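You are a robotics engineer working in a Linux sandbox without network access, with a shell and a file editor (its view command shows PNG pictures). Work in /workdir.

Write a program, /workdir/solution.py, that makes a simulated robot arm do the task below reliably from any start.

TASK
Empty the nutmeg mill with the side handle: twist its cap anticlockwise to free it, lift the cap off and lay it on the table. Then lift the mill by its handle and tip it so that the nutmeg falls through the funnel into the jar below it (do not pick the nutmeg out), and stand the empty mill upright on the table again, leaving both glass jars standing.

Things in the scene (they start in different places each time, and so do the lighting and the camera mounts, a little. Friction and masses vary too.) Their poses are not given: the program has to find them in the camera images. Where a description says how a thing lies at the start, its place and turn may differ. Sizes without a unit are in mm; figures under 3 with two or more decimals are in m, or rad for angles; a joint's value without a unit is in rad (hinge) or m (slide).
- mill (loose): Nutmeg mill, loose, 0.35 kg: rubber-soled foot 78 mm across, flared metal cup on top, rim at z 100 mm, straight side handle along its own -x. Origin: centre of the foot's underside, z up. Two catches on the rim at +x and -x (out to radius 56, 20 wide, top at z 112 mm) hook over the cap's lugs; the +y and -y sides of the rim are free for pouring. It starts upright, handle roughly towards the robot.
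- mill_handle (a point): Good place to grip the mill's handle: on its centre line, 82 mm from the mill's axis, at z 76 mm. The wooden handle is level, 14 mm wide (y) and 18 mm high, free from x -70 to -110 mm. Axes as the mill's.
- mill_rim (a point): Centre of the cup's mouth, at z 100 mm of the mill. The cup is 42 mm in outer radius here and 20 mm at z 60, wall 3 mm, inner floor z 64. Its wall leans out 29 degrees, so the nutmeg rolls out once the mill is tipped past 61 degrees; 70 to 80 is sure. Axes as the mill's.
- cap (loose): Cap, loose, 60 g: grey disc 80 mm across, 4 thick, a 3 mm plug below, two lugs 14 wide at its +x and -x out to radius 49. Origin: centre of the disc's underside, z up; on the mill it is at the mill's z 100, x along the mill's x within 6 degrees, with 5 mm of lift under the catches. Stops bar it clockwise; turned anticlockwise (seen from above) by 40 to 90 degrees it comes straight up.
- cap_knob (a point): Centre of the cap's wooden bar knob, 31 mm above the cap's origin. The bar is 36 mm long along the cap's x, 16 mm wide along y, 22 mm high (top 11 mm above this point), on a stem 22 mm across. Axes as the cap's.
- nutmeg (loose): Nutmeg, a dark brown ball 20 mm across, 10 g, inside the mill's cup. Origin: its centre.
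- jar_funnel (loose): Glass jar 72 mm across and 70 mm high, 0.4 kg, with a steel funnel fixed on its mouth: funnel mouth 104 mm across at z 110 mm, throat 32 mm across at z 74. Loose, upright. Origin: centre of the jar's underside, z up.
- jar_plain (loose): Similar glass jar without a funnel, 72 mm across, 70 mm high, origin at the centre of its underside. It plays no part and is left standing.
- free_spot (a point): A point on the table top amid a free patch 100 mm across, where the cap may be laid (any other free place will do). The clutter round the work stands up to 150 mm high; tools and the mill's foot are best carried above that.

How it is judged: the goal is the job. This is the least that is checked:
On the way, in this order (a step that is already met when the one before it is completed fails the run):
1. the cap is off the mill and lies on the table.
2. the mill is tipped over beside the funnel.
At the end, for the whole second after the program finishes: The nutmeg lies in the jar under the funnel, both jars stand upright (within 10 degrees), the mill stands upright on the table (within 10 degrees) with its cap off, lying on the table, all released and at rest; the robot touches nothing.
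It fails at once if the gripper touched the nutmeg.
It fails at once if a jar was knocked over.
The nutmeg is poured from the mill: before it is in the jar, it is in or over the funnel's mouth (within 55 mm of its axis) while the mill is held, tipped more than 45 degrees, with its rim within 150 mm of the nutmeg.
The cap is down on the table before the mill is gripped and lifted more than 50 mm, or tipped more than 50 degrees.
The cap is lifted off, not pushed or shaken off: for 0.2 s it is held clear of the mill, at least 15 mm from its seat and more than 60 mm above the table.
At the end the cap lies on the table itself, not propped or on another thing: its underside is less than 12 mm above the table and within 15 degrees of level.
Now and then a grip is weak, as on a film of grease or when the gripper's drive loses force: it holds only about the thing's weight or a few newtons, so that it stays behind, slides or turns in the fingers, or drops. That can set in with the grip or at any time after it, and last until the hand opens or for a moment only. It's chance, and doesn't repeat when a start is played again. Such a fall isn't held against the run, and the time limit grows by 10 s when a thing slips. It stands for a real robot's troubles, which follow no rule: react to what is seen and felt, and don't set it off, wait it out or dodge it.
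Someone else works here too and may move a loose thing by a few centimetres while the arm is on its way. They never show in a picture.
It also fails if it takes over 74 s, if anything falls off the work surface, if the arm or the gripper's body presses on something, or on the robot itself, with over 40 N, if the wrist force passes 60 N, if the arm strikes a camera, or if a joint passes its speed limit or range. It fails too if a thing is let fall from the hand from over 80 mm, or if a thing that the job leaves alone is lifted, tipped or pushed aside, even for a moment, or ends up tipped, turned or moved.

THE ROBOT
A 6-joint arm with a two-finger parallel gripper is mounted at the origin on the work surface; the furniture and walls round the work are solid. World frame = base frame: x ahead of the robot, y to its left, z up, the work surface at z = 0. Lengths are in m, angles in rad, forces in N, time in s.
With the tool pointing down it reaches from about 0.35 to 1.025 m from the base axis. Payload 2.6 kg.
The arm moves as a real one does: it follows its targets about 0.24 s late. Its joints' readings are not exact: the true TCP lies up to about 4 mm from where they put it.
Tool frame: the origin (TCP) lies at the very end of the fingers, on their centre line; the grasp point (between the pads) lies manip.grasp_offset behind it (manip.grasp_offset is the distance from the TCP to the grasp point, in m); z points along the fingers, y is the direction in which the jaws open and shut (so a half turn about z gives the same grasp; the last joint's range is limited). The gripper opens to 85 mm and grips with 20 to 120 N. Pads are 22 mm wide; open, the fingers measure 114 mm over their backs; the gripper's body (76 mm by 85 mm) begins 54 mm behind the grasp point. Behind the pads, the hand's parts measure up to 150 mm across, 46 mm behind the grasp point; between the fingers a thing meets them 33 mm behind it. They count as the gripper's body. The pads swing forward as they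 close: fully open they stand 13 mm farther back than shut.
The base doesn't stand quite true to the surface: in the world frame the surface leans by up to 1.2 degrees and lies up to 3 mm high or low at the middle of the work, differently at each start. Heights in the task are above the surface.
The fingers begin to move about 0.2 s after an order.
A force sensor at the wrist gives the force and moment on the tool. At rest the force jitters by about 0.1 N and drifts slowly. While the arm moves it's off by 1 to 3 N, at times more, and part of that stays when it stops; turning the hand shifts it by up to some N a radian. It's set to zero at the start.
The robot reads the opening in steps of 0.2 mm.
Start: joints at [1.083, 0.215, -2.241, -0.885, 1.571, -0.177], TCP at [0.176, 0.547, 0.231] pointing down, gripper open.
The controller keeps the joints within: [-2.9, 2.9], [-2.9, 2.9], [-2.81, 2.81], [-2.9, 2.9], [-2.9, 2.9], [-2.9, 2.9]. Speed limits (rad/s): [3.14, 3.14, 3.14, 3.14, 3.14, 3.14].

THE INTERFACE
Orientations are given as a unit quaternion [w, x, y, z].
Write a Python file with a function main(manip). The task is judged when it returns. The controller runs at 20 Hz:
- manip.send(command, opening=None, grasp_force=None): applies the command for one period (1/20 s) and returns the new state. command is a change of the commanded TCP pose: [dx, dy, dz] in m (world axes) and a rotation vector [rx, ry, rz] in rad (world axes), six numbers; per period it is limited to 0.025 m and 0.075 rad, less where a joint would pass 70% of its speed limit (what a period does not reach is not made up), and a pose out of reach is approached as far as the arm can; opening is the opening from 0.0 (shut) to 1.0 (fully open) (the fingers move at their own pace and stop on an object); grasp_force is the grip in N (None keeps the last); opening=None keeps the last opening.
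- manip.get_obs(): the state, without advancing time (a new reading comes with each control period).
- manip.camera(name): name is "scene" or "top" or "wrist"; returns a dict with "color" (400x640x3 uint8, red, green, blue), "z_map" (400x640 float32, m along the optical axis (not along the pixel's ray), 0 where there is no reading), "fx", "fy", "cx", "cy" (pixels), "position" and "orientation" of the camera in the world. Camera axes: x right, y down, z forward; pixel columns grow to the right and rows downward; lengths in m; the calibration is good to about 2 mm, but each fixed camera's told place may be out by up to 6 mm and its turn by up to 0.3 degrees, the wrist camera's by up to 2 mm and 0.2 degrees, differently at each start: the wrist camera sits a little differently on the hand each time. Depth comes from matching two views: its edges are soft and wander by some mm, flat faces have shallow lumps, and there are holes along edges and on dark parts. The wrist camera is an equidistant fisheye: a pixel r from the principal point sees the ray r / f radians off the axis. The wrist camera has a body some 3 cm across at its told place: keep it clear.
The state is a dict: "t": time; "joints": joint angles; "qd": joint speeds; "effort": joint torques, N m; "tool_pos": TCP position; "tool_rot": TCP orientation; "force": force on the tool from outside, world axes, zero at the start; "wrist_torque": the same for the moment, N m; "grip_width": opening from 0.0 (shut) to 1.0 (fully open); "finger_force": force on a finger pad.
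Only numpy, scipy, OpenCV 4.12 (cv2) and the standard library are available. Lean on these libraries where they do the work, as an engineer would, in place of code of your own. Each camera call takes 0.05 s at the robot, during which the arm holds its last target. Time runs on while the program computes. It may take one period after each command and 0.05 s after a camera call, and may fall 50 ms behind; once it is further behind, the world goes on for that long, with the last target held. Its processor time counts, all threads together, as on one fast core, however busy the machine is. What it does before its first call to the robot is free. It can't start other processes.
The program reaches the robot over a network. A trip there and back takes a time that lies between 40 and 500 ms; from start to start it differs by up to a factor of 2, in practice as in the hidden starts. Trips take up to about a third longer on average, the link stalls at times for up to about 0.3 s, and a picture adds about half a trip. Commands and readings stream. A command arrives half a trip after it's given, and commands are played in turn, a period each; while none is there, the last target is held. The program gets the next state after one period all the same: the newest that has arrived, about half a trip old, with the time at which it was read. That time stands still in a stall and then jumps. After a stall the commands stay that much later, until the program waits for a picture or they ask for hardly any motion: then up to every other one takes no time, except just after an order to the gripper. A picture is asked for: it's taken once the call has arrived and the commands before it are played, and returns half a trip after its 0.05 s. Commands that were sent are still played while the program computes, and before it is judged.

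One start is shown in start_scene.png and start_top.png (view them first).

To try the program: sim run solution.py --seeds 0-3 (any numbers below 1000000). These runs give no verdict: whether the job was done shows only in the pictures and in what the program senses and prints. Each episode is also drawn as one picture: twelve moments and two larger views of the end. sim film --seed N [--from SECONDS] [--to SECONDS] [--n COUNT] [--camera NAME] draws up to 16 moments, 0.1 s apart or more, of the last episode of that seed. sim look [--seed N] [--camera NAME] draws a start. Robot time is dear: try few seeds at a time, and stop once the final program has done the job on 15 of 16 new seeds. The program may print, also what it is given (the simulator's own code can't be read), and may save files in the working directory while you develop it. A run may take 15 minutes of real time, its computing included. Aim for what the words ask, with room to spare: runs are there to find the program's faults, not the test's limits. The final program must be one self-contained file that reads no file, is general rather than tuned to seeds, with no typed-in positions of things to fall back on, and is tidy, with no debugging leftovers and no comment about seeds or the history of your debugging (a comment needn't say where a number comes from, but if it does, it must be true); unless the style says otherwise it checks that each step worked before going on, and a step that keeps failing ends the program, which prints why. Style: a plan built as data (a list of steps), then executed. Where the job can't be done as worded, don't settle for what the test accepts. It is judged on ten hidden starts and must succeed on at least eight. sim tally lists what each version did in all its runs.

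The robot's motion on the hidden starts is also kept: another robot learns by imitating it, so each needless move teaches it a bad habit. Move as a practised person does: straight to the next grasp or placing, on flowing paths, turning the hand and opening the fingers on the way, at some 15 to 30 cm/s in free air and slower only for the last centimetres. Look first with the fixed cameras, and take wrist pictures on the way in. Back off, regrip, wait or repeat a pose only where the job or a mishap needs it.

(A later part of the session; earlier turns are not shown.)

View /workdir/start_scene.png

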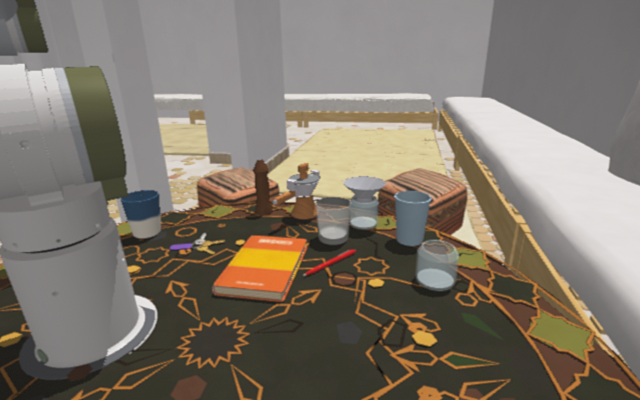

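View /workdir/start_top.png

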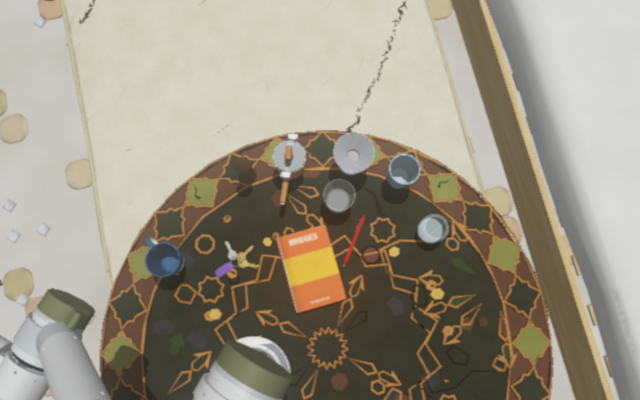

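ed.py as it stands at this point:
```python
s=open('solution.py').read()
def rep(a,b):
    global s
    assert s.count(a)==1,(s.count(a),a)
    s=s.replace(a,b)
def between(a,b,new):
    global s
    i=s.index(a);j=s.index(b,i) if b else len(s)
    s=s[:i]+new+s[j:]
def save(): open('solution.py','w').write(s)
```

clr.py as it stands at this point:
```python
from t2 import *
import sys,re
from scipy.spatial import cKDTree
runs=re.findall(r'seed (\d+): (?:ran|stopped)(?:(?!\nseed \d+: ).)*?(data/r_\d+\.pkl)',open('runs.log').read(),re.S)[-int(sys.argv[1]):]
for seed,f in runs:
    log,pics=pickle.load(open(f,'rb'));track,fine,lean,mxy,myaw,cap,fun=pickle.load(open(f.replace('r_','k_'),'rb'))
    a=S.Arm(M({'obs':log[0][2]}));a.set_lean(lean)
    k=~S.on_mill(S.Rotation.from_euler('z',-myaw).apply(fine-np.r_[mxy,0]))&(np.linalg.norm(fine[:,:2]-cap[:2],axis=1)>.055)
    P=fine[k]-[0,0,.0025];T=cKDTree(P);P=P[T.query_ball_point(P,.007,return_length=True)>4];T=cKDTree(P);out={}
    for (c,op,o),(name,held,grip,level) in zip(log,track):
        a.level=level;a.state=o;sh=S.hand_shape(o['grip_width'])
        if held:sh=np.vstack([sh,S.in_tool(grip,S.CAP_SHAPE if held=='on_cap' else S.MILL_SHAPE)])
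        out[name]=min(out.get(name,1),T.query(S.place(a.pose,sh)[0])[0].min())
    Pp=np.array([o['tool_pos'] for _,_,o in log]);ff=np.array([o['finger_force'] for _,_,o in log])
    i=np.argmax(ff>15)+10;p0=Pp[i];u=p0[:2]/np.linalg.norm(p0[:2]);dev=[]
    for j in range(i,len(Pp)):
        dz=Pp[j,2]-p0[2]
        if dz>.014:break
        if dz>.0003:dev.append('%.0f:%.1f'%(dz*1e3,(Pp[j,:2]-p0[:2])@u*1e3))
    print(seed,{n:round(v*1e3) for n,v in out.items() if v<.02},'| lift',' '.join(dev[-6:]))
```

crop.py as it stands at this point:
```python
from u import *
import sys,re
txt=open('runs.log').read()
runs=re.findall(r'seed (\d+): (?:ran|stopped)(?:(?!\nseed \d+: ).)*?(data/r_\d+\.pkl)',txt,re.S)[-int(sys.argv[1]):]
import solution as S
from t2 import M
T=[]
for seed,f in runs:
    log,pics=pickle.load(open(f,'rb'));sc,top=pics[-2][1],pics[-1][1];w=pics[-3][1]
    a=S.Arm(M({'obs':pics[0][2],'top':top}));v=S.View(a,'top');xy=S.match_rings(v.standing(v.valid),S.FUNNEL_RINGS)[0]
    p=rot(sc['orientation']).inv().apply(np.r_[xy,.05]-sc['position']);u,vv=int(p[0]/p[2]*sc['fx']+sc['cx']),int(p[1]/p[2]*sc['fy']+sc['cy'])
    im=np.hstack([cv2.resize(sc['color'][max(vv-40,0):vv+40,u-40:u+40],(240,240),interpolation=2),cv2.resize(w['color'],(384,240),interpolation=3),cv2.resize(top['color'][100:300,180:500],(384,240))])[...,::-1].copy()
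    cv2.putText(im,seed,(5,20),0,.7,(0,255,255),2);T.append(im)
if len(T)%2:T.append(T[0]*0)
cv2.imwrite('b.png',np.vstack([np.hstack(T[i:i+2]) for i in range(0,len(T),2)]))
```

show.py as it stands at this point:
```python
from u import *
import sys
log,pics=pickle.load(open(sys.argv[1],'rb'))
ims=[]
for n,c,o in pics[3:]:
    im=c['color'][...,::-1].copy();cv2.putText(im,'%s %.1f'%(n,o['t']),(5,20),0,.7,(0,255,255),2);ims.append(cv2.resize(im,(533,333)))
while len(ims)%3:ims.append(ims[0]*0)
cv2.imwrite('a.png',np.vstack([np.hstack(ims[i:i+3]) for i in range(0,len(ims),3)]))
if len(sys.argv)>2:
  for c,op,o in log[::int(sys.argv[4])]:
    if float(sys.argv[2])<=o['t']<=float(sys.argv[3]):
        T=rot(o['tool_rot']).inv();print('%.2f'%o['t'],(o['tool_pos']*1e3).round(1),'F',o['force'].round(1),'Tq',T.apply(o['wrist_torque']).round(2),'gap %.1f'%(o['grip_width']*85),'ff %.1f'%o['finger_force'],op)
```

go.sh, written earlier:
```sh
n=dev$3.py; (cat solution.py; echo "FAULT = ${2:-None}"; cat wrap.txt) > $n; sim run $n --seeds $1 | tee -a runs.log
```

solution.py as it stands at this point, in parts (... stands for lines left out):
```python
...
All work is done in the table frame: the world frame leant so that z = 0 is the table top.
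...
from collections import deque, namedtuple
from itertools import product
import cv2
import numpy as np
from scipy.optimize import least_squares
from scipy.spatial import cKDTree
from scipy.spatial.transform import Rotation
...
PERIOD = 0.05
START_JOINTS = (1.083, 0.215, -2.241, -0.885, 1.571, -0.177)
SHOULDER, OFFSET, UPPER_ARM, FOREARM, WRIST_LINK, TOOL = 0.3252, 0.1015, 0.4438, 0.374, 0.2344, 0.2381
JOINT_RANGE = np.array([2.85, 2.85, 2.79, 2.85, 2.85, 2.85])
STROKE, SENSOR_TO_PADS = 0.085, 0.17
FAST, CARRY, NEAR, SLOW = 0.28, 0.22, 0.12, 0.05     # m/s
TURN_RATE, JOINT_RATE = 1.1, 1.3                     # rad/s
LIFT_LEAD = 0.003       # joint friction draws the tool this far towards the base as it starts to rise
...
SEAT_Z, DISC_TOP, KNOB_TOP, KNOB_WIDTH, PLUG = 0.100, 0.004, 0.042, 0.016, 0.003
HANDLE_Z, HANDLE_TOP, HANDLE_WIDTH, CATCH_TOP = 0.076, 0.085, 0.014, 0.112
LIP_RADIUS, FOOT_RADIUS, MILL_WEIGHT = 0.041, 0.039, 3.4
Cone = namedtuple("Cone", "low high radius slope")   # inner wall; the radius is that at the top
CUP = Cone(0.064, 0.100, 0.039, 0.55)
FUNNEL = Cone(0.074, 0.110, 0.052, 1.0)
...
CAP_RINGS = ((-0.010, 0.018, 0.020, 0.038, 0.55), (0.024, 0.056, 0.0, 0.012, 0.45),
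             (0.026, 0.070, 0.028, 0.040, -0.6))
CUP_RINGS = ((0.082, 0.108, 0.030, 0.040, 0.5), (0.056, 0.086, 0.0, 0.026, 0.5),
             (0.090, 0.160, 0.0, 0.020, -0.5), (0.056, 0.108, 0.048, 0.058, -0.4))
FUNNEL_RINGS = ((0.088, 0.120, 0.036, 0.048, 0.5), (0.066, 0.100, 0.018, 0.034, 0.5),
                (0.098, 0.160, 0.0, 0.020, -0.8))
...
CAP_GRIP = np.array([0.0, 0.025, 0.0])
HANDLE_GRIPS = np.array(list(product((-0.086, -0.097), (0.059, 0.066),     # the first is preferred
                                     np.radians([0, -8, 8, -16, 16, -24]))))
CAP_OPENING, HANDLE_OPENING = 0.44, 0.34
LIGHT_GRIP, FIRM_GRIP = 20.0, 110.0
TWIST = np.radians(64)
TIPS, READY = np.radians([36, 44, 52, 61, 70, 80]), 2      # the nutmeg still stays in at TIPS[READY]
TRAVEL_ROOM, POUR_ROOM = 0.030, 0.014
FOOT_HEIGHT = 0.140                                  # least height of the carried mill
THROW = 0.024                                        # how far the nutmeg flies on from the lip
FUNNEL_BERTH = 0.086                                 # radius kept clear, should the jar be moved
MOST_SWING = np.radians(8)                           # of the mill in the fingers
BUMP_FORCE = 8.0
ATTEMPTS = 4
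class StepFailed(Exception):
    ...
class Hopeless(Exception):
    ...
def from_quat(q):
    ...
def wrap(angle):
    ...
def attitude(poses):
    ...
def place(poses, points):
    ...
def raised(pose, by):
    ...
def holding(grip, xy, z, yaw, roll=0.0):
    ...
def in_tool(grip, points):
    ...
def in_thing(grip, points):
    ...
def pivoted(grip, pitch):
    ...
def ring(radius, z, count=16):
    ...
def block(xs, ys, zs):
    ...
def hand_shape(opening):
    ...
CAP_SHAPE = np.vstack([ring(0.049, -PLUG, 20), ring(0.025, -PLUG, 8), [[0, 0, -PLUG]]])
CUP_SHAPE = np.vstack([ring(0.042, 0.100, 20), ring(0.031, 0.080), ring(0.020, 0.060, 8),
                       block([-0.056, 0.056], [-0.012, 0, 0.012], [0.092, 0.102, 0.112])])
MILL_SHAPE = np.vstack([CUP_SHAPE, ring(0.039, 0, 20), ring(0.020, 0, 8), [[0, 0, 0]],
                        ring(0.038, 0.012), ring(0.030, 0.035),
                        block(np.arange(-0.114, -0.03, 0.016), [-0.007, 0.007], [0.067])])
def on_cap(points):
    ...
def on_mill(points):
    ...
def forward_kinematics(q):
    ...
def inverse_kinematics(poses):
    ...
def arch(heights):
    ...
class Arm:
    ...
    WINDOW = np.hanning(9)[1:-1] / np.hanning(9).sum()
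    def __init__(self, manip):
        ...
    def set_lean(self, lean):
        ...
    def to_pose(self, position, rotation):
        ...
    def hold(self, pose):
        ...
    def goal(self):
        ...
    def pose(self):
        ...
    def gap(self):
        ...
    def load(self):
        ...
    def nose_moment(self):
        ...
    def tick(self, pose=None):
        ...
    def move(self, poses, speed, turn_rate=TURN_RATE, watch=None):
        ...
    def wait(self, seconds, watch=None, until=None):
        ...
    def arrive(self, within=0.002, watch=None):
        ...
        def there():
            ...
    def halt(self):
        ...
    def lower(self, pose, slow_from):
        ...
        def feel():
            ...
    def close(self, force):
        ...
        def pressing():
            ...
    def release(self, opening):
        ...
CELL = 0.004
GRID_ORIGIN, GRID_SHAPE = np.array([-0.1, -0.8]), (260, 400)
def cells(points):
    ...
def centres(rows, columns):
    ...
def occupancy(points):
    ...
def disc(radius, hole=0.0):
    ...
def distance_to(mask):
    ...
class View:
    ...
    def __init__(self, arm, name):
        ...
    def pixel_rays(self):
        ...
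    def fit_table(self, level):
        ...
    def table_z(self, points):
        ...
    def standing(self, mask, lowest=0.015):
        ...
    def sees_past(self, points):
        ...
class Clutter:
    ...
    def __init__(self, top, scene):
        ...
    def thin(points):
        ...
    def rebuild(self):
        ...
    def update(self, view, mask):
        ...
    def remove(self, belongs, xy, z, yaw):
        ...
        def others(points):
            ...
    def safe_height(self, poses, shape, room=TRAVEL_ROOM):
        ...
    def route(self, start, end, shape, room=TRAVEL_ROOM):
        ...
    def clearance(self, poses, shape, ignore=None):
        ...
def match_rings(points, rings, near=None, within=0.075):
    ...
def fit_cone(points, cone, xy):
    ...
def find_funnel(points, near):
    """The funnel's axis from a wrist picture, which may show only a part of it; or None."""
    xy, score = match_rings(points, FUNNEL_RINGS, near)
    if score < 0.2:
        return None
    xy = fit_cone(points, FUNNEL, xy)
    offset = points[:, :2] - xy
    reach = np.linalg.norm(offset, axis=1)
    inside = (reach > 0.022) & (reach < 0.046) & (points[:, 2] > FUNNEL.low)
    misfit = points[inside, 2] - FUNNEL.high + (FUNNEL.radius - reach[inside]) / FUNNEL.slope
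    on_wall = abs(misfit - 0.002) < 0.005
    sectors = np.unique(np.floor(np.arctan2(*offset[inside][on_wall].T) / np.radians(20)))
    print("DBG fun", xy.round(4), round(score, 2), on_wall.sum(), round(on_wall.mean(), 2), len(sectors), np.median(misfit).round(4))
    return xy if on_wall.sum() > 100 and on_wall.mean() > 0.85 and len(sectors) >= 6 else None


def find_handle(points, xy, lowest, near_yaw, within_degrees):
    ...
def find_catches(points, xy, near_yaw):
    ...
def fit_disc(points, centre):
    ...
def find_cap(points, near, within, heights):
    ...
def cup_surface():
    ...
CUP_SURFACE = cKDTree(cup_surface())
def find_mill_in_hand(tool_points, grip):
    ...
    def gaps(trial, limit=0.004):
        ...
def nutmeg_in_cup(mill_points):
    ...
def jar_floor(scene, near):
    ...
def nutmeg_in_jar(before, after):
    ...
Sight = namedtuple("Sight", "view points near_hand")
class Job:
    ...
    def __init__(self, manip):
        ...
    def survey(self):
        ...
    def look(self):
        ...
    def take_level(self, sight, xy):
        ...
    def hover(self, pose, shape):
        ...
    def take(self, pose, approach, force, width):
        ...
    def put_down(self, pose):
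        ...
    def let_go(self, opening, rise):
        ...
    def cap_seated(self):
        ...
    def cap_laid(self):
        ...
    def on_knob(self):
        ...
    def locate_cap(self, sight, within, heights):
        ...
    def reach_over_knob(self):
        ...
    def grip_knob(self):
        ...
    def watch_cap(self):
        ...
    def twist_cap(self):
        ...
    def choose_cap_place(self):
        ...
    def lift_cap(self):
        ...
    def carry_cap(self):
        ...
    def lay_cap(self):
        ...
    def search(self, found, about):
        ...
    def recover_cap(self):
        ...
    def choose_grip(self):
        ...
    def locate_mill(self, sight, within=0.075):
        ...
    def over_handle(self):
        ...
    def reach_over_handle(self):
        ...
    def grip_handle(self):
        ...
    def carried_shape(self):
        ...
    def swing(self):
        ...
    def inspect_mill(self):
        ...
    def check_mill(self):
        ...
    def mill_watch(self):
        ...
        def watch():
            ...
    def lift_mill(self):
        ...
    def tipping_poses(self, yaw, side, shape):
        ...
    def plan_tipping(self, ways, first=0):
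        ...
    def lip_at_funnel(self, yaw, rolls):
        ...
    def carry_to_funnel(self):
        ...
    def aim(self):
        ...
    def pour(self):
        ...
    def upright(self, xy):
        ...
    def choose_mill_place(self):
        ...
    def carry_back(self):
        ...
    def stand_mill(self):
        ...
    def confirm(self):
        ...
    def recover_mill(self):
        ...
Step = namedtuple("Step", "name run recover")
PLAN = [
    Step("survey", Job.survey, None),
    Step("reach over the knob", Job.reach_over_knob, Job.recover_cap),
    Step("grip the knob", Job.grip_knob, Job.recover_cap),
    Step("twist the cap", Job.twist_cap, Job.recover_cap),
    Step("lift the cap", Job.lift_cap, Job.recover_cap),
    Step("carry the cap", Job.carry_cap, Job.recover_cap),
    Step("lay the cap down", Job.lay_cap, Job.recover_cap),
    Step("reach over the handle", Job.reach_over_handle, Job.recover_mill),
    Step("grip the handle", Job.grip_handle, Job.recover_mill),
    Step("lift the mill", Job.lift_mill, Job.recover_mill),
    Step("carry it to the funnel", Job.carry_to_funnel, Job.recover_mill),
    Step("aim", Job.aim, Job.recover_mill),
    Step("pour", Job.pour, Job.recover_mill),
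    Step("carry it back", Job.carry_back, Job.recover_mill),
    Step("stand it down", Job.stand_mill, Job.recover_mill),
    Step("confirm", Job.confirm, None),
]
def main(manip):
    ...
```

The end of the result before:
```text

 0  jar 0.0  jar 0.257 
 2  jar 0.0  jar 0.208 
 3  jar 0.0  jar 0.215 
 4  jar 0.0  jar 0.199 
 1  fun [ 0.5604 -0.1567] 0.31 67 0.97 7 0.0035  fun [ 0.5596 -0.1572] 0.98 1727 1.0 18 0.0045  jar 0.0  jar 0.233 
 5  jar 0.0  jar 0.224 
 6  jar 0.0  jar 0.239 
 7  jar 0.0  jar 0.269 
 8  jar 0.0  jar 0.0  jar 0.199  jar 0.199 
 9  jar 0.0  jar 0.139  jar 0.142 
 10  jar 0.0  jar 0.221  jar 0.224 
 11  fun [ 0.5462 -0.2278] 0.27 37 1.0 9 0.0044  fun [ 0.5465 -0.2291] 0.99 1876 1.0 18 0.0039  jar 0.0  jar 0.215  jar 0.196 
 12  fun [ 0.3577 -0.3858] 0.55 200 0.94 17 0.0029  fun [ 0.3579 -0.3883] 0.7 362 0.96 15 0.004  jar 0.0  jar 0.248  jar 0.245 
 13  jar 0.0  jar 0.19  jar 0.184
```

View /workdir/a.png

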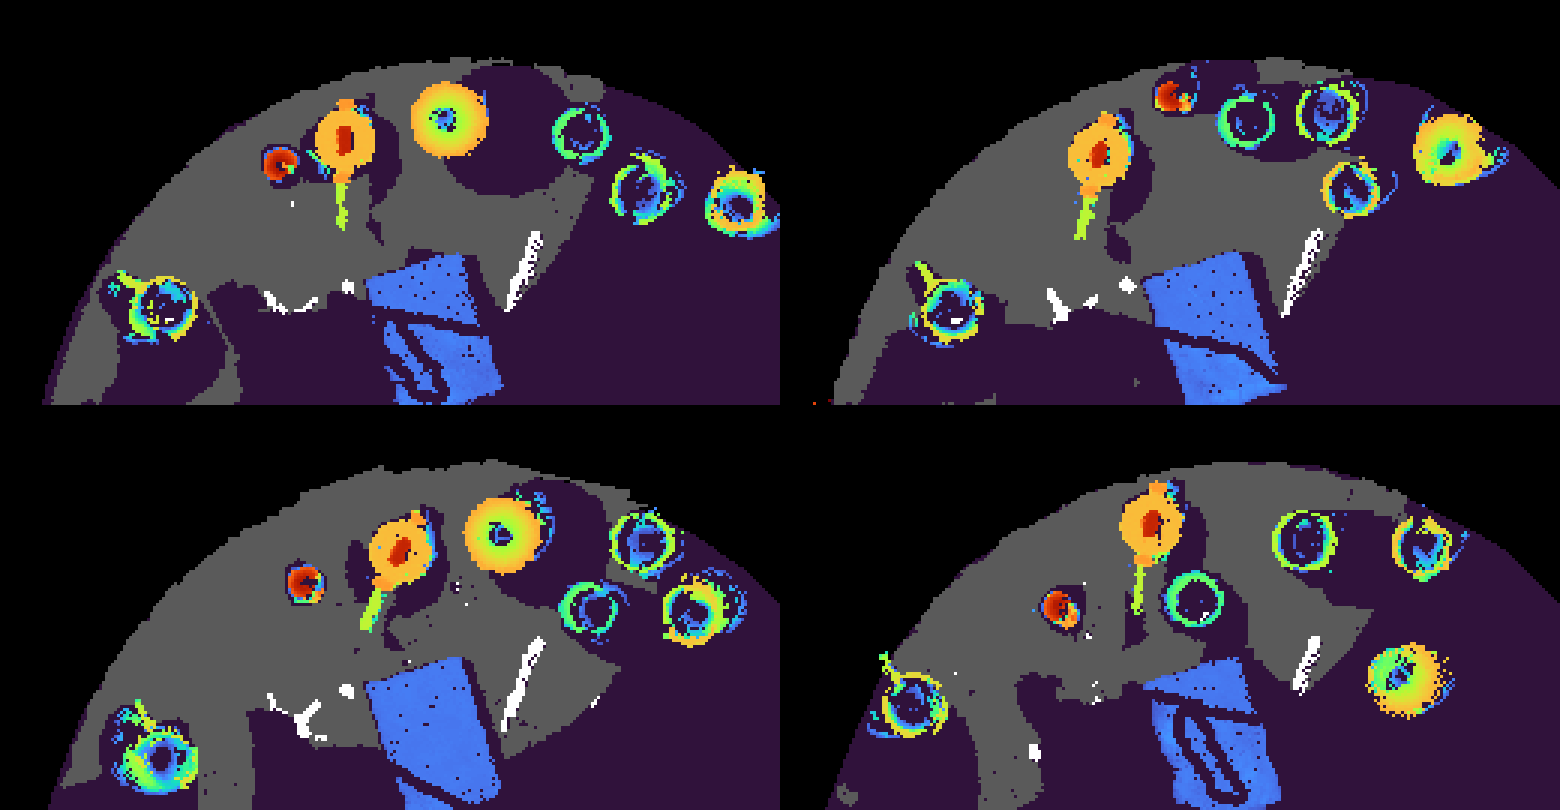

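```bash
cd /workdir; sed -i 's/on_wall = abs(misfit - 0.002) < 0.005/on_wall = abs(misfit - np.median(misfit)) < 0.004/' solution.py
python3 - <<'E'
from ed import *
rep('''    misfit = points[inside, 2]''','''    if inside.sum() < 120:
        return None
    misfit = points[inside, 2]''')
rep('on_wall.sum() > 100 and on_wall.mean() > 0.85 and len(sectors) >= 6','on_wall.mean() > 0.85 and abs(np.median(misfit)) < 0.008 and len(sectors) >= 6')
save()
E
sh go.sh 9,11,13 | grep -v "DBG \(survey\|catches\|cap\|in hand\|nutmeg\|mill\)"; python3 clr.py 3; python3 crop.py 3
```

```bash
cd /workdir; sh go.sh 14 '("carry the cap",14,3,0.25,20)' a > fa.txt & sh go.sh 15 '("lift the mill",3,200,0.175,20)' b > fb.txt & sh go.sh 16 '("carry it back",32,200,0.16,20)' c > fc.txt & wait; cat fa.txt fb.txt fc.txt | grep -v "DBG \(survey\|catches\|fun\)"
```

```text
seed 9: ran (25.92 s, 0.22 s of it while the program computed)
  peaks (forces smoothed over 0.04 s; joint_speed as a share of its limit): {'wrist_N': 8.51, 'joint_speed': 0.38}; upsets: ['jar_funnel was moved 22 mm at 18.0 s']
  printed:
      0.0 s  survey
      0.3 s  reach over the knob
    DBG fun [ 0.4746 -0.2772] 0.4 129 0.94 15 0.0039
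      3.1 s  grip the knob
    DBG fun [ 0.4751 -0.2794] 0.7 437 1.0 16 0.0043
      4.7 s  twist the cap
      6.1 s  lift the cap
      7.0 s  carry the cap
      7.9 s  lay the cap down
     10.3 s  reach over the handle
     11.4 s  grip the handle
    DBG fun [ 0.4767 -0.279 ] 0.57 294 0.98 17 0.0034
    DBG grip [-0.086  0.059  0.   ] 0.03 0.03 0.0
     13.5 s  lift the mill
     14.7 s  carry it to the funnel
    DBG pour [ 0.414 -0.186  0.171 -0.285  1.396  0.   ] [0.22  0.192 0.164 0.155 0.147 0.138]
     16.4 s  aim
    DBG fun [ 0.4747 -0.2815] 0.94 5839 1.0 18 0.0029
    DBG aim [-0.002  -0.0025]
     17.0 s  pour
    DBG fun [ 0.455  -0.2925] 0.66 8420 1.0 13 0.0029
     18.7 s  carry it back
     20.8 s  stand it down
    DBG fun [ 0.4566 -0.2911] 0.69 539 0.99 18 0.004
    DBG home room 0.012555232659555198
     23.4 s  confirm
    DBG jar 0.136
             the nutmeg is in the jar
    Done.
    end 24.2333
    data/r_218861566.pkl
seed 11: ran (26.25 s, 0.23 s of it while the program computed)
  peaks (forces smoothed over 0.04 s; joint_speed as a share of its limit): {'wrist_N': 9.31, 'joint_speed': 0.41}
  printed:
      0.0 s  survey
      0.2 s  reach over the knob
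      3.5 s  grip the knob
    DBG fun [ 0.5465 -0.2291] 0.99 1880 1.0 18 0.0039
      5.2 s  twist the cap
    DBG fun [ 0.5468 -0.2299] 0.97 2517 1.0 18 0.0039
      6.6 s  lift the cap
    DBG fun [ 0.5475 -0.2304] 0.66 993 1.0 14 0.0037
      7.5 s  carry the cap
      9.1 s  lay the cap down
    DBG fun [ 0.548 -0.229] 0.5 252 1.0 15 0.003
     11.4 s  reach over the handle
     12.5 s  grip the handle
    DBG fun [ 0.5468 -0.2288] 0.45 641 1.0 8 0.0034
    DBG grip [-0.086  0.059  0.   ] 0.0219 0.0219 0.0
     14.5 s  lift the mill
     15.8 s  carry it to the funnel
    DBG pour [ 0.436 -0.211  0.171 -0.85  -1.396  0.   ] [0.22  0.192 0.164 0.155 0.147 0.138]
     17.3 s  aim
    DBG fun [ 0.546  -0.2288] 0.81 4099 1.0 16 0.0031
    DBG aim [-0.0008  0.    ]
     18.0 s  pour
    DBG fun [ 0.5457 -0.2289] 0.58 4843 1.0 12 0.003
     19.6 s  carry it back
     21.6 s  stand it down
    DBG home room 0.021223405994118014
     24.0 s  confirm
    DBG fun [ 0.5462 -0.229 ] 0.36 655 1.0 7 0.0037
    DBG jar 0.154
             the nutmeg is in the jar
    Done.
    end 24.7
    data/r_218839762.pkl
seed 13: ran (38.58 s, 0.48 s of it while the program computed)
  peaks (forces smoothed over 0.04 s; joint_speed as a share of its limit): {'wrist_N': 7.56, 'joint_speed': 0.4}; upsets: ['jar_funnel was moved 32 mm at 27.3 s']
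  printed:
      0.0 s  survey
      0.2 s  reach over the knob
      3.1 s  grip the knob
      4.6 s  twist the cap
      6.1 s  lift the cap
             failed: the knob slipped in the fingers
      8.7 s  reach over the knob
      9.2 s  grip the knob
     10.7 s  twist the cap
     11.1 s  lift the cap
     12.0 s  carry the cap
             failed: the knob slipped in the fingers
     13.4 s  reach over the knob
     13.8 s  grip the knob
     15.5 s  twist the cap
     15.9 s  lift the cap
     16.8 s  carry the cap
     18.0 s  lay the cap down
     20.4 s  reach over the handle
     21.5 s  grip the handle
    DBG grip [-0.086  0.059  0.   ] 0.03 0.03 0.0
     23.7 s  lift the mill
     25.0 s  carry it to the funnel
    DBG pour [ 0.35  -0.367  0.171 -1.21  -1.396  0.   ] [0.22  0.192 0.164 0.155 0.147 0.138]
     27.6 s  aim
    DBG fun [ 0.4274 -0.4517] 0.74 2846 1.0 18 0.0032
    DBG aim [-0.0203 -0.0294]
    DBG pour [ 0.343 -0.378  0.171 -1.41  -1.396  0.   ] [0.22  0.192 0.164 0.155 0.147 0.138]
    DBG fun [ 0.4274 -0.4518] 0.84 4118 1.0 18 0.0032
    DBG aim [-0.     -0.0001]
     28.9 s  pour
    DBG fun [ 0.4276 -0.4519] 0.55 4778 1.0 11 0.0031
     30.5 s  carry it back
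     33.7 s  stand it down
    DBG home room 0.017067642232702795
     36.2 s  confirm
    DBG jar 0.215
             the nutmeg is in the jar
    Done.
    end 36.9583
    data/r_218936587.pkl
seed 9 drawn, picture: /workdir/pics/film_27_9.png
seed 11 drawn, picture: /workdir/pics/film_27_11.png
seed 13 drawn, picture: /workdir/pics/film_27_13.png
3 run
9 {} | lift 0:-0.4 2:-1.4 4:-1.0 9:0.4 14:1.2
11 {} | lift 0:-0.6 1:-2.0 3:-1.8 8:-0.5 12:0.3
13 {'lift the cap': 19, 'carry the cap': 17, 'aim': 18} | lift 7:1.9 10:2.3 13:2.4 14:2.5 14:2.5 14:2.5
```

```text
seed 14: ran (24.84 s, 0.2 s of it while the program computed)
  peaks (forces smoothed over 0.04 s; joint_speed as a share of its limit): {'wrist_N': 10.44, 'joint_speed': 0.42}
  printed:
      0.0 s  survey
      0.2 s  reach over the knob
    DBG cap [0.5112 0.0126 0.1    0.216  0.     0.    ] moved [ 0.0052 -0.0094] 0.0022
      3.2 s  grip the knob
    DBG cap [0.5141 0.0104 0.0999 0.13   0.     0.    ] moved [ 0.0029 -0.0023] 0.0022
      4.8 s  twist the cap
      6.1 s  lift the cap
      6.9 s  carry the cap
    INJECT ('carry the cap', 14, 3, 0.25, 20) 7.5833
      8.0 s  lay the cap down
             failed: the cap is not in the hand
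    DBG cap [0.4803 0.18   0.0036 0.091  0.     0.    ] moved [-0.0337  0.1697] 0.0022
      9.8 s  reach over the handle
     11.2 s  grip the handle
    DBG mill [0.5134 0.0094] 0.076 moved [-0.0006 -0.001 ] 0.052 0.99116546
    DBG grip [-0.086  0.059  0.   ] 0.03 0.03 0.0
     13.1 s  lift the mill
    DBG in hand [-0.086  0.059  0.   ] [-0.0849  0.0622  0.0099] 14.24
    DBG nutmeg points 472
     14.2 s  carry it to the funnel
    DBG pour [ 0.383 -0.185  0.171  0.205  1.396  0.   ] [0.22  0.192 0.164 0.155 0.147 0.138]
     15.7 s  aim
    DBG in hand [-0.086  0.059  0.   ] [-0.0843  0.0616  0.0054] 16.41
    DBG nutmeg points 467
    DBG aim [-0.0022 -0.0018]
     16.4 s  pour
    DBG in hand [-0.086  0.059  0.   ] [-0.0844  0.0616 -0.0064] 17.98
    DBG nutmeg points 0
     18.0 s  carry it back
     19.9 s  stand it down
    DBG in hand [-0.086  0.059  0.   ] [-0.0839  0.0613 -0.0187] 20.03
    DBG home room 0.01758505770518062
     22.5 s  confirm
    DBG mill [0.5134 0.008 ] 0.069 moved [-0.     -0.0013] -0.007 0.98233086
    DBG jar 0.245
             the nutmeg is in the jar
    Done.
    end 23.2333
    data/r_219053159.pkl
seed 14 drawn, picture: /workdir/pics/film_30_14.png
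1 run
seed 15: ran (30.35 s, 0.28 s of it while the program computed)
  peaks (forces smoothed over 0.04 s; joint_speed as a share of its limit): {'wrist_N': 9.16, 'joint_speed': 0.39}
  printed:
      0.0 s  survey
      0.2 s  reach over the knob
    DBG cap [ 0.5522 -0.021   0.1    -0.2306  0.      0.    ] moved [-0.0018 -0.003 ] 0.0027
      3.3 s  grip the knob
    DBG cap [ 0.5555 -0.0239  0.1001 -0.1781  0.      0.    ] moved [ 0.0034 -0.0029] 0.0027
      4.9 s  twist the cap
      6.3 s  lift the cap
      7.6 s  carry the cap
      8.6 s  lay the cap down
    DBG cap in hand (np.float64(0.0033700284384466797), array([-0.00263676, -0.00283371,  0.99999251]))
    DBG cap [0.465  0.1106 0.0028 0.8318 0.     0.    ] moved [-0.001   0.0006] 0.0027
     11.3 s  reach over the handle
     12.4 s  grip the handle
    DBG mill [ 0.5549 -0.0239] -0.241 moved [-0.0006  0.0001] 0.022 0.99110276
    DBG grip [-0.086  0.059  0.   ] 0.03 0.03 0.0
     14.3 s  lift the mill
    INJECT ('lift the mill', 3, 200, 0.175, 20) 14.4417
    DBG alarm [] 0.014439051522248244 0.0
    DBG in hand [-0.086  0.059  0.   ] [-0.0872  0.0609  0.0107] 14.89
             failed: the grip on the handle has given way
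    DBG in hand [-0.086  0.059  0.   ] [-0.0865  0.068   0.0127] 15.02
    DBG home room 0.028623181862693914
    DBG mill [ 0.5557 -0.0222] -0.251 moved [0.0007 0.0017] -0.01 0.9893484
     16.7 s  reach over the handle
     17.1 s  grip the handle
    DBG mill [ 0.5557 -0.0221] -0.256 moved [0.0001 0.0001] -0.004 0.98043555
    DBG grip [-0.086  0.059  0.   ] 0.03 0.03 0.0
     19.0 s  lift the mill
    DBG in hand [-0.086  0.059  0.   ] [-0.0855  0.0606 -0.0005] 20.13
    DBG nutmeg points 484
     20.1 s  carry it to the funnel
    DBG pour [ 0.392 -0.066  0.171 -0.304  1.396  0.   ] [0.22  0.192 0.164 0.155 0.147 0.138]
     21.5 s  aim
    DBG in hand [-0.086  0.059  0.   ] [-0.0852  0.0603 -0.0021] 21.99
    DBG nutmeg points 476
    DBG aim [ 0.0002 -0.0022]
     22.0 s  pour
    DBG in hand [-0.086  0.059  0.   ] [-0.0851  0.0604 -0.0139] 23.56
    DBG nutmeg points 0
     23.6 s  carry it back
     25.4 s  stand it down
    DBG in hand [-0.086  0.059  0.   ] [-0.085   0.0605 -0.0203] 25.66
    DBG home room 0.03
     28.0 s  confirm
    DBG mill [ 0.556  -0.0201] -0.265 moved [0.0003 0.0019] -0.01 0.98577696
    DBG jar 0.094
             the nutmeg is in the jar
    Done.
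    end 28.775
    data/r_219106054.pkl
seed 15 drawn, picture: /workdir/pics/film_28_15.png
1 run
seed 16: ran (31.32 s, 0.19 s of it while the program computed)
  peaks (forces smoothed over 0.04 s; joint_speed as a share of its limit): {'wrist_N': 7.52, 'joint_speed': 0.4}; upsets: ['jar_funnel was moved 20 mm at 17.4 s']
  printed:
      0.0 s  survey
      0.2 s  reach over the knob
    DBG cap [ 0.5442 -0.0972  0.1    -0.0591  0.      0.    ] moved [0.0022 0.0088] 0.0024
      3.6 s  grip the knob
    DBG cap [ 0.5475 -0.0995  0.1002  0.0144  0.      0.    ] moved [ 0.0033 -0.0023] 0.0024
      5.1 s  twist the cap
      6.3 s  lift the cap
      7.3 s  carry the cap
      8.8 s  lay the cap down
    DBG cap in hand (np.float64(0.0031562441287066013), array([-4.22910793e-03,  7.29276136e-04,  9.99990791e-01]))
    DBG cap [0.402  0.0784 0.0027 0.8848 0.     0.    ] moved [-0.      0.0004] 0.0024
     11.5 s  reach over the handle
     12.5 s  grip the handle
    DBG mill [ 0.5467 -0.0997] -0.135 moved [-0.0008 -0.0002] 0.05 0.9892857
    DBG grip [-0.086  0.059  0.   ] 0.03 0.03 0.0
     14.5 s  lift the mill
    DBG in hand [-0.086  0.059  0.   ] [-0.0851  0.0608  0.    ] 15.68
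    DBG nutmeg points 489
     15.7 s  carry it to the funnel
    DBG pour [ 0.367 -0.358  0.171 -0.371  1.396  0.   ] [0.22  0.192 0.164 0.155 0.147 0.138]
     17.5 s  aim
    DBG in hand [-0.086  0.059  0.   ] [-0.0853  0.0611  0.0068] 18.27
    DBG nutmeg points 475
    DBG aim [ 0.0181 -0.0062]
    DBG pour [ 0.367 -0.377  0.171 -0.171  1.396  0.   ] [0.22  0.192 0.164 0.155 0.147 0.138]
    DBG in hand [-0.086  0.059  0.   ] [-0.085   0.0607  0.0032] 19.12
    DBG nutmeg points 475
    DBG aim [0.0001 0.    ]
     19.1 s  pour
    DBG in hand [-0.086  0.059  0.   ] [-0.0847  0.0606 -0.01  ] 20.67
    DBG nutmeg points 0
     20.7 s  carry it back
    INJECT ('carry it back', 32, 200, 0.16, 20) 22.2167
    DBG alarm [0.22 0.24 0.23 0.23 0.17] 0.013465632318501173 24.290945827960968
    DBG in hand [-0.086  0.059  0.   ] [-0.0845  0.0607 -0.0228] 22.66
             failed: the grip on the handle has given way
    DBG in hand [-0.086  0.059  0.   ] [-0.0778  0.0626 -0.3867] 24.34
    DBG home room 0.016668348717650577
    DBG mill [ 0.5482 -0.0994] -0.134 moved [0.0015 0.0003] 0.001 0.9857143
     29.5 s  confirm
    DBG mill [ 0.548  -0.0996] -0.134 moved [-0.0002 -0.0002] 0.0 0.99298245
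    DBG jar 0.284
             the nutmeg is in the jar
    Done.
    end 29.75
    data/r_219078939.pkl
seed 16 drawn, picture: /workdir/pics/film_29_16.png
1 run
```

```bash
cd /workdir; python3 show.py data/r_218936587.pkl 5.6 7.6 2;python3 show.py data/r_218936587.pkl 10.6 13 2; sim film --seed 11 --from 18.2 --to 19.7 --n 16 --camera wrist; sim film --seed 16 --from 22 --to 29.5 --n 16 --camera scene
```

View /workdir/a.png

View /workdir/pics/part_3_11.png

```text
5.68 [528.8  24.3 129.3] F [ 0.2  0.4 -0.1] Tq [-0.03 -0.01  0.01] gap 15.9 ff 3.5 0.0
5.92 [528.8  24.3 129.3] F [-0.1  0.7  0.6] Tq [-0.04 -0.04  0.02] gap 15.9 ff 3.5 0.0
6.02 [528.8  24.3 129.3] F [0.3 0.6 0.7] Tq [-0.03 -0.05  0.  ] gap 15.9 ff 3.5 0.0
6.12 [528.8  24.3 129.3] F [0.3 0.7 0.2] Tq [-0.04 -0.05  0.02] gap 15.9 ff 3.5 0.0
6.22 [528.8  24.3 129.3] F [0.6 0.4 1.2] Tq [-0.06 -0.06  0.  ] gap 15.9 ff 3.5 0.0
6.33 [528.8  24.3 129.1] F [0.3 0.3 0.9] Tq [-0.03 -0.06 -0.  ] gap 15.9 ff 3.7 0.0
6.42 [529.3  24.2 128.9] F [0.4 0.1 0.9] Tq [-0.01 -0.05  0.  ] gap 15.9 ff 3.6 0.0
6.53 [529.4  24.1 129. ] F [ 1.2  0.2 -1. ] Tq [-0.03 -0.02 -0.01] gap 15.9 ff 3.0 0.0
6.62 [530.3  24.1 133.1] F [ 0.5  0.3 -0.6] Tq [-0.01  0.02 -0.01] gap 15.9 ff 2.6 0.0
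6.72 [531.1  24.  139.1] F [ 0.1 -0.4 -0.7] Tq [-0.    0.01 -0.01] gap 15.7 ff 3.0 0.0
6.78 [531.4  23.9 143.1] F [ 0.7 -0.2 -0.7] Tq [-0.01 -0.01 -0.  ] gap 15.7 ff 3.4 0.0
6.78 [531.4  23.9 143.1] F [ 0.7 -0.2 -0.7] Tq [-0.01 -0.01 -0.  ] gap 15.7 ff 3.4 0.0
7.03 [533.1  23.7 163.7] F [ 1.3 -0.3  1.1] Tq [-0.02 -0.01 -0.02] gap 0.0 ff 0.0 0.44
7.12 [532.   23.8 167.7] F [ 0.4  0.4 -0.5] Tq [-0.   -0.02 -0.02] gap 0.0 ff 0.0 0.44
7.21 [532.1  24.  173.1] F [0.5 0.4 0.2] Tq [-0.01 -0.01 -0.01] gap 0.0 ff 0.0 0.44
7.33 [533.9  23.8 176.8] F [0.4 0.2 1.1] Tq [-0.02 -0.   -0.01] gap 0.0 ff 0.0 0.44
7.42 [536.   23.3 172.2] F [1.2 0.1 1.1] Tq [-0.08  0.01 -0.02] gap 7.1 ff 0.0 0.44
7.52 [534.6  23.6 166. ] F [ 0.3  0.4 -0.1] Tq [ 0.01 -0.01 -0.01] gap 20.8 ff 0.0 0.44
10.66 [532.9  22.5 130. ] F [ 0.2  0.6 -0.2] Tq [-0.02  0.03 -0.01] gap 15.3 ff 23.4 0.0
10.76 [533.   22.5 129.9] F [-0.7  0.9  2.3] Tq [ 0.22 -0.   -0.01] gap 15.3 ff 23.7 0.0
10.86 [532.9  22.5 129.8] F [-0.7  1.   2.7] Tq [ 0.31 -0.   -0.02] gap 15.3 ff 23.8 0.0
11.11 [532.8  22.4 129.4] F [ 0.4  0.5 -0.2] Tq [-0.02  0.02 -0.01] gap 15.9 ff 2.8 0.0
11.21 [532.8  22.4 129.4] F [ 0.6  0.5 -0.3] Tq [-0.04 -0.   -0.01] gap 15.9 ff 2.8 0.0
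11.32 [532.8  22.4 129.4] F [ 0.5  0.7 -0.1] Tq [-0.03  0.01 -0.  ] gap 15.9 ff 2.8 0.0
11.42 [532.   22.5 128.7] F [ 1.1 -0.2  0.9] Tq [-0.11  0.   -0.  ] gap 15.9 ff 2.9 0.0
11.52 [531.7  22.5 129.8] F [-0.1  0.3 -0.7] Tq [ 0.   -0.02 -0.  ] gap 15.9 ff 1.1 0.0
11.62 [533.7  22.3 135.8] F [ 0.1  0.3 -0.6] Tq [ 0.11 -0.02 -0.01] gap 15.9 ff 2.1 0.0
11.72 [534.5  22.1 142.5] F [-0.   0.5 -0.4] Tq [ 0.07 -0.   -0.01] gap 15.7 ff 2.8 0.0
12.03 [536.2  21.7 165.5] F [ 0.9  0.1 -0.3] Tq [-0.02 -0.01 -0.02] gap 0.0 ff 0.0 0.0
12.12 [536.6  21.7 171.2] F [0.7 0.4 0.1] Tq [-0.02 -0.   -0.01] gap 0.0 ff 0.0 0.44
12.22 [537.1  21.8 174. ] F [1.1 1.  1.8] Tq [-0.04  0.04  0.01] gap 0.0 ff 0.0 0.44
12.32 [536.5  21.9 172.2] F [-0.1  1.1  0.2] Tq [0.02 0.02 0.  ] gap 5.8 ff 0.0 0.44
12.42 [537.9  21.3 170.7] F [0.3 0.1 0.4] Tq [-0.03 -0.04 -0.01] gap 19.5 ff 0.0 0.44
12.53 [538.6  21.2 168.9] F [1.  0.1 0.5] Tq [-0.05 -0.01 -0.01] gap 35.5 ff 0.0 0.44
12.62 [537.8  21.5 167.4] F [ 0.6  0.3 -0.1] Tq [-0.01 -0.   -0.01] gap 37.5 ff 0.0 0.44
12.72 [537.2  21.6 166.6] F [ 0.6  0.4 -0.2] Tq [-0.01  0.01 -0.02] gap 37.5 ff 0.0 0.44
12.82 [537.2  21.6 166.7] F [0.9 0.2 0.4] Tq [-0.04  0.01 -0.01] gap 37.5 ff 0.0 0.44
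12.93 [532.8  22.2 168.6] F [-0.4  0.5 -1.2] Tq [ 0.04 -0.03 -0.  ] gap 37.5 ff 0.0 0.44
picture: /workdir/pics/part_3_11.png
picture: /workdir/pics/part_4_16.png
```

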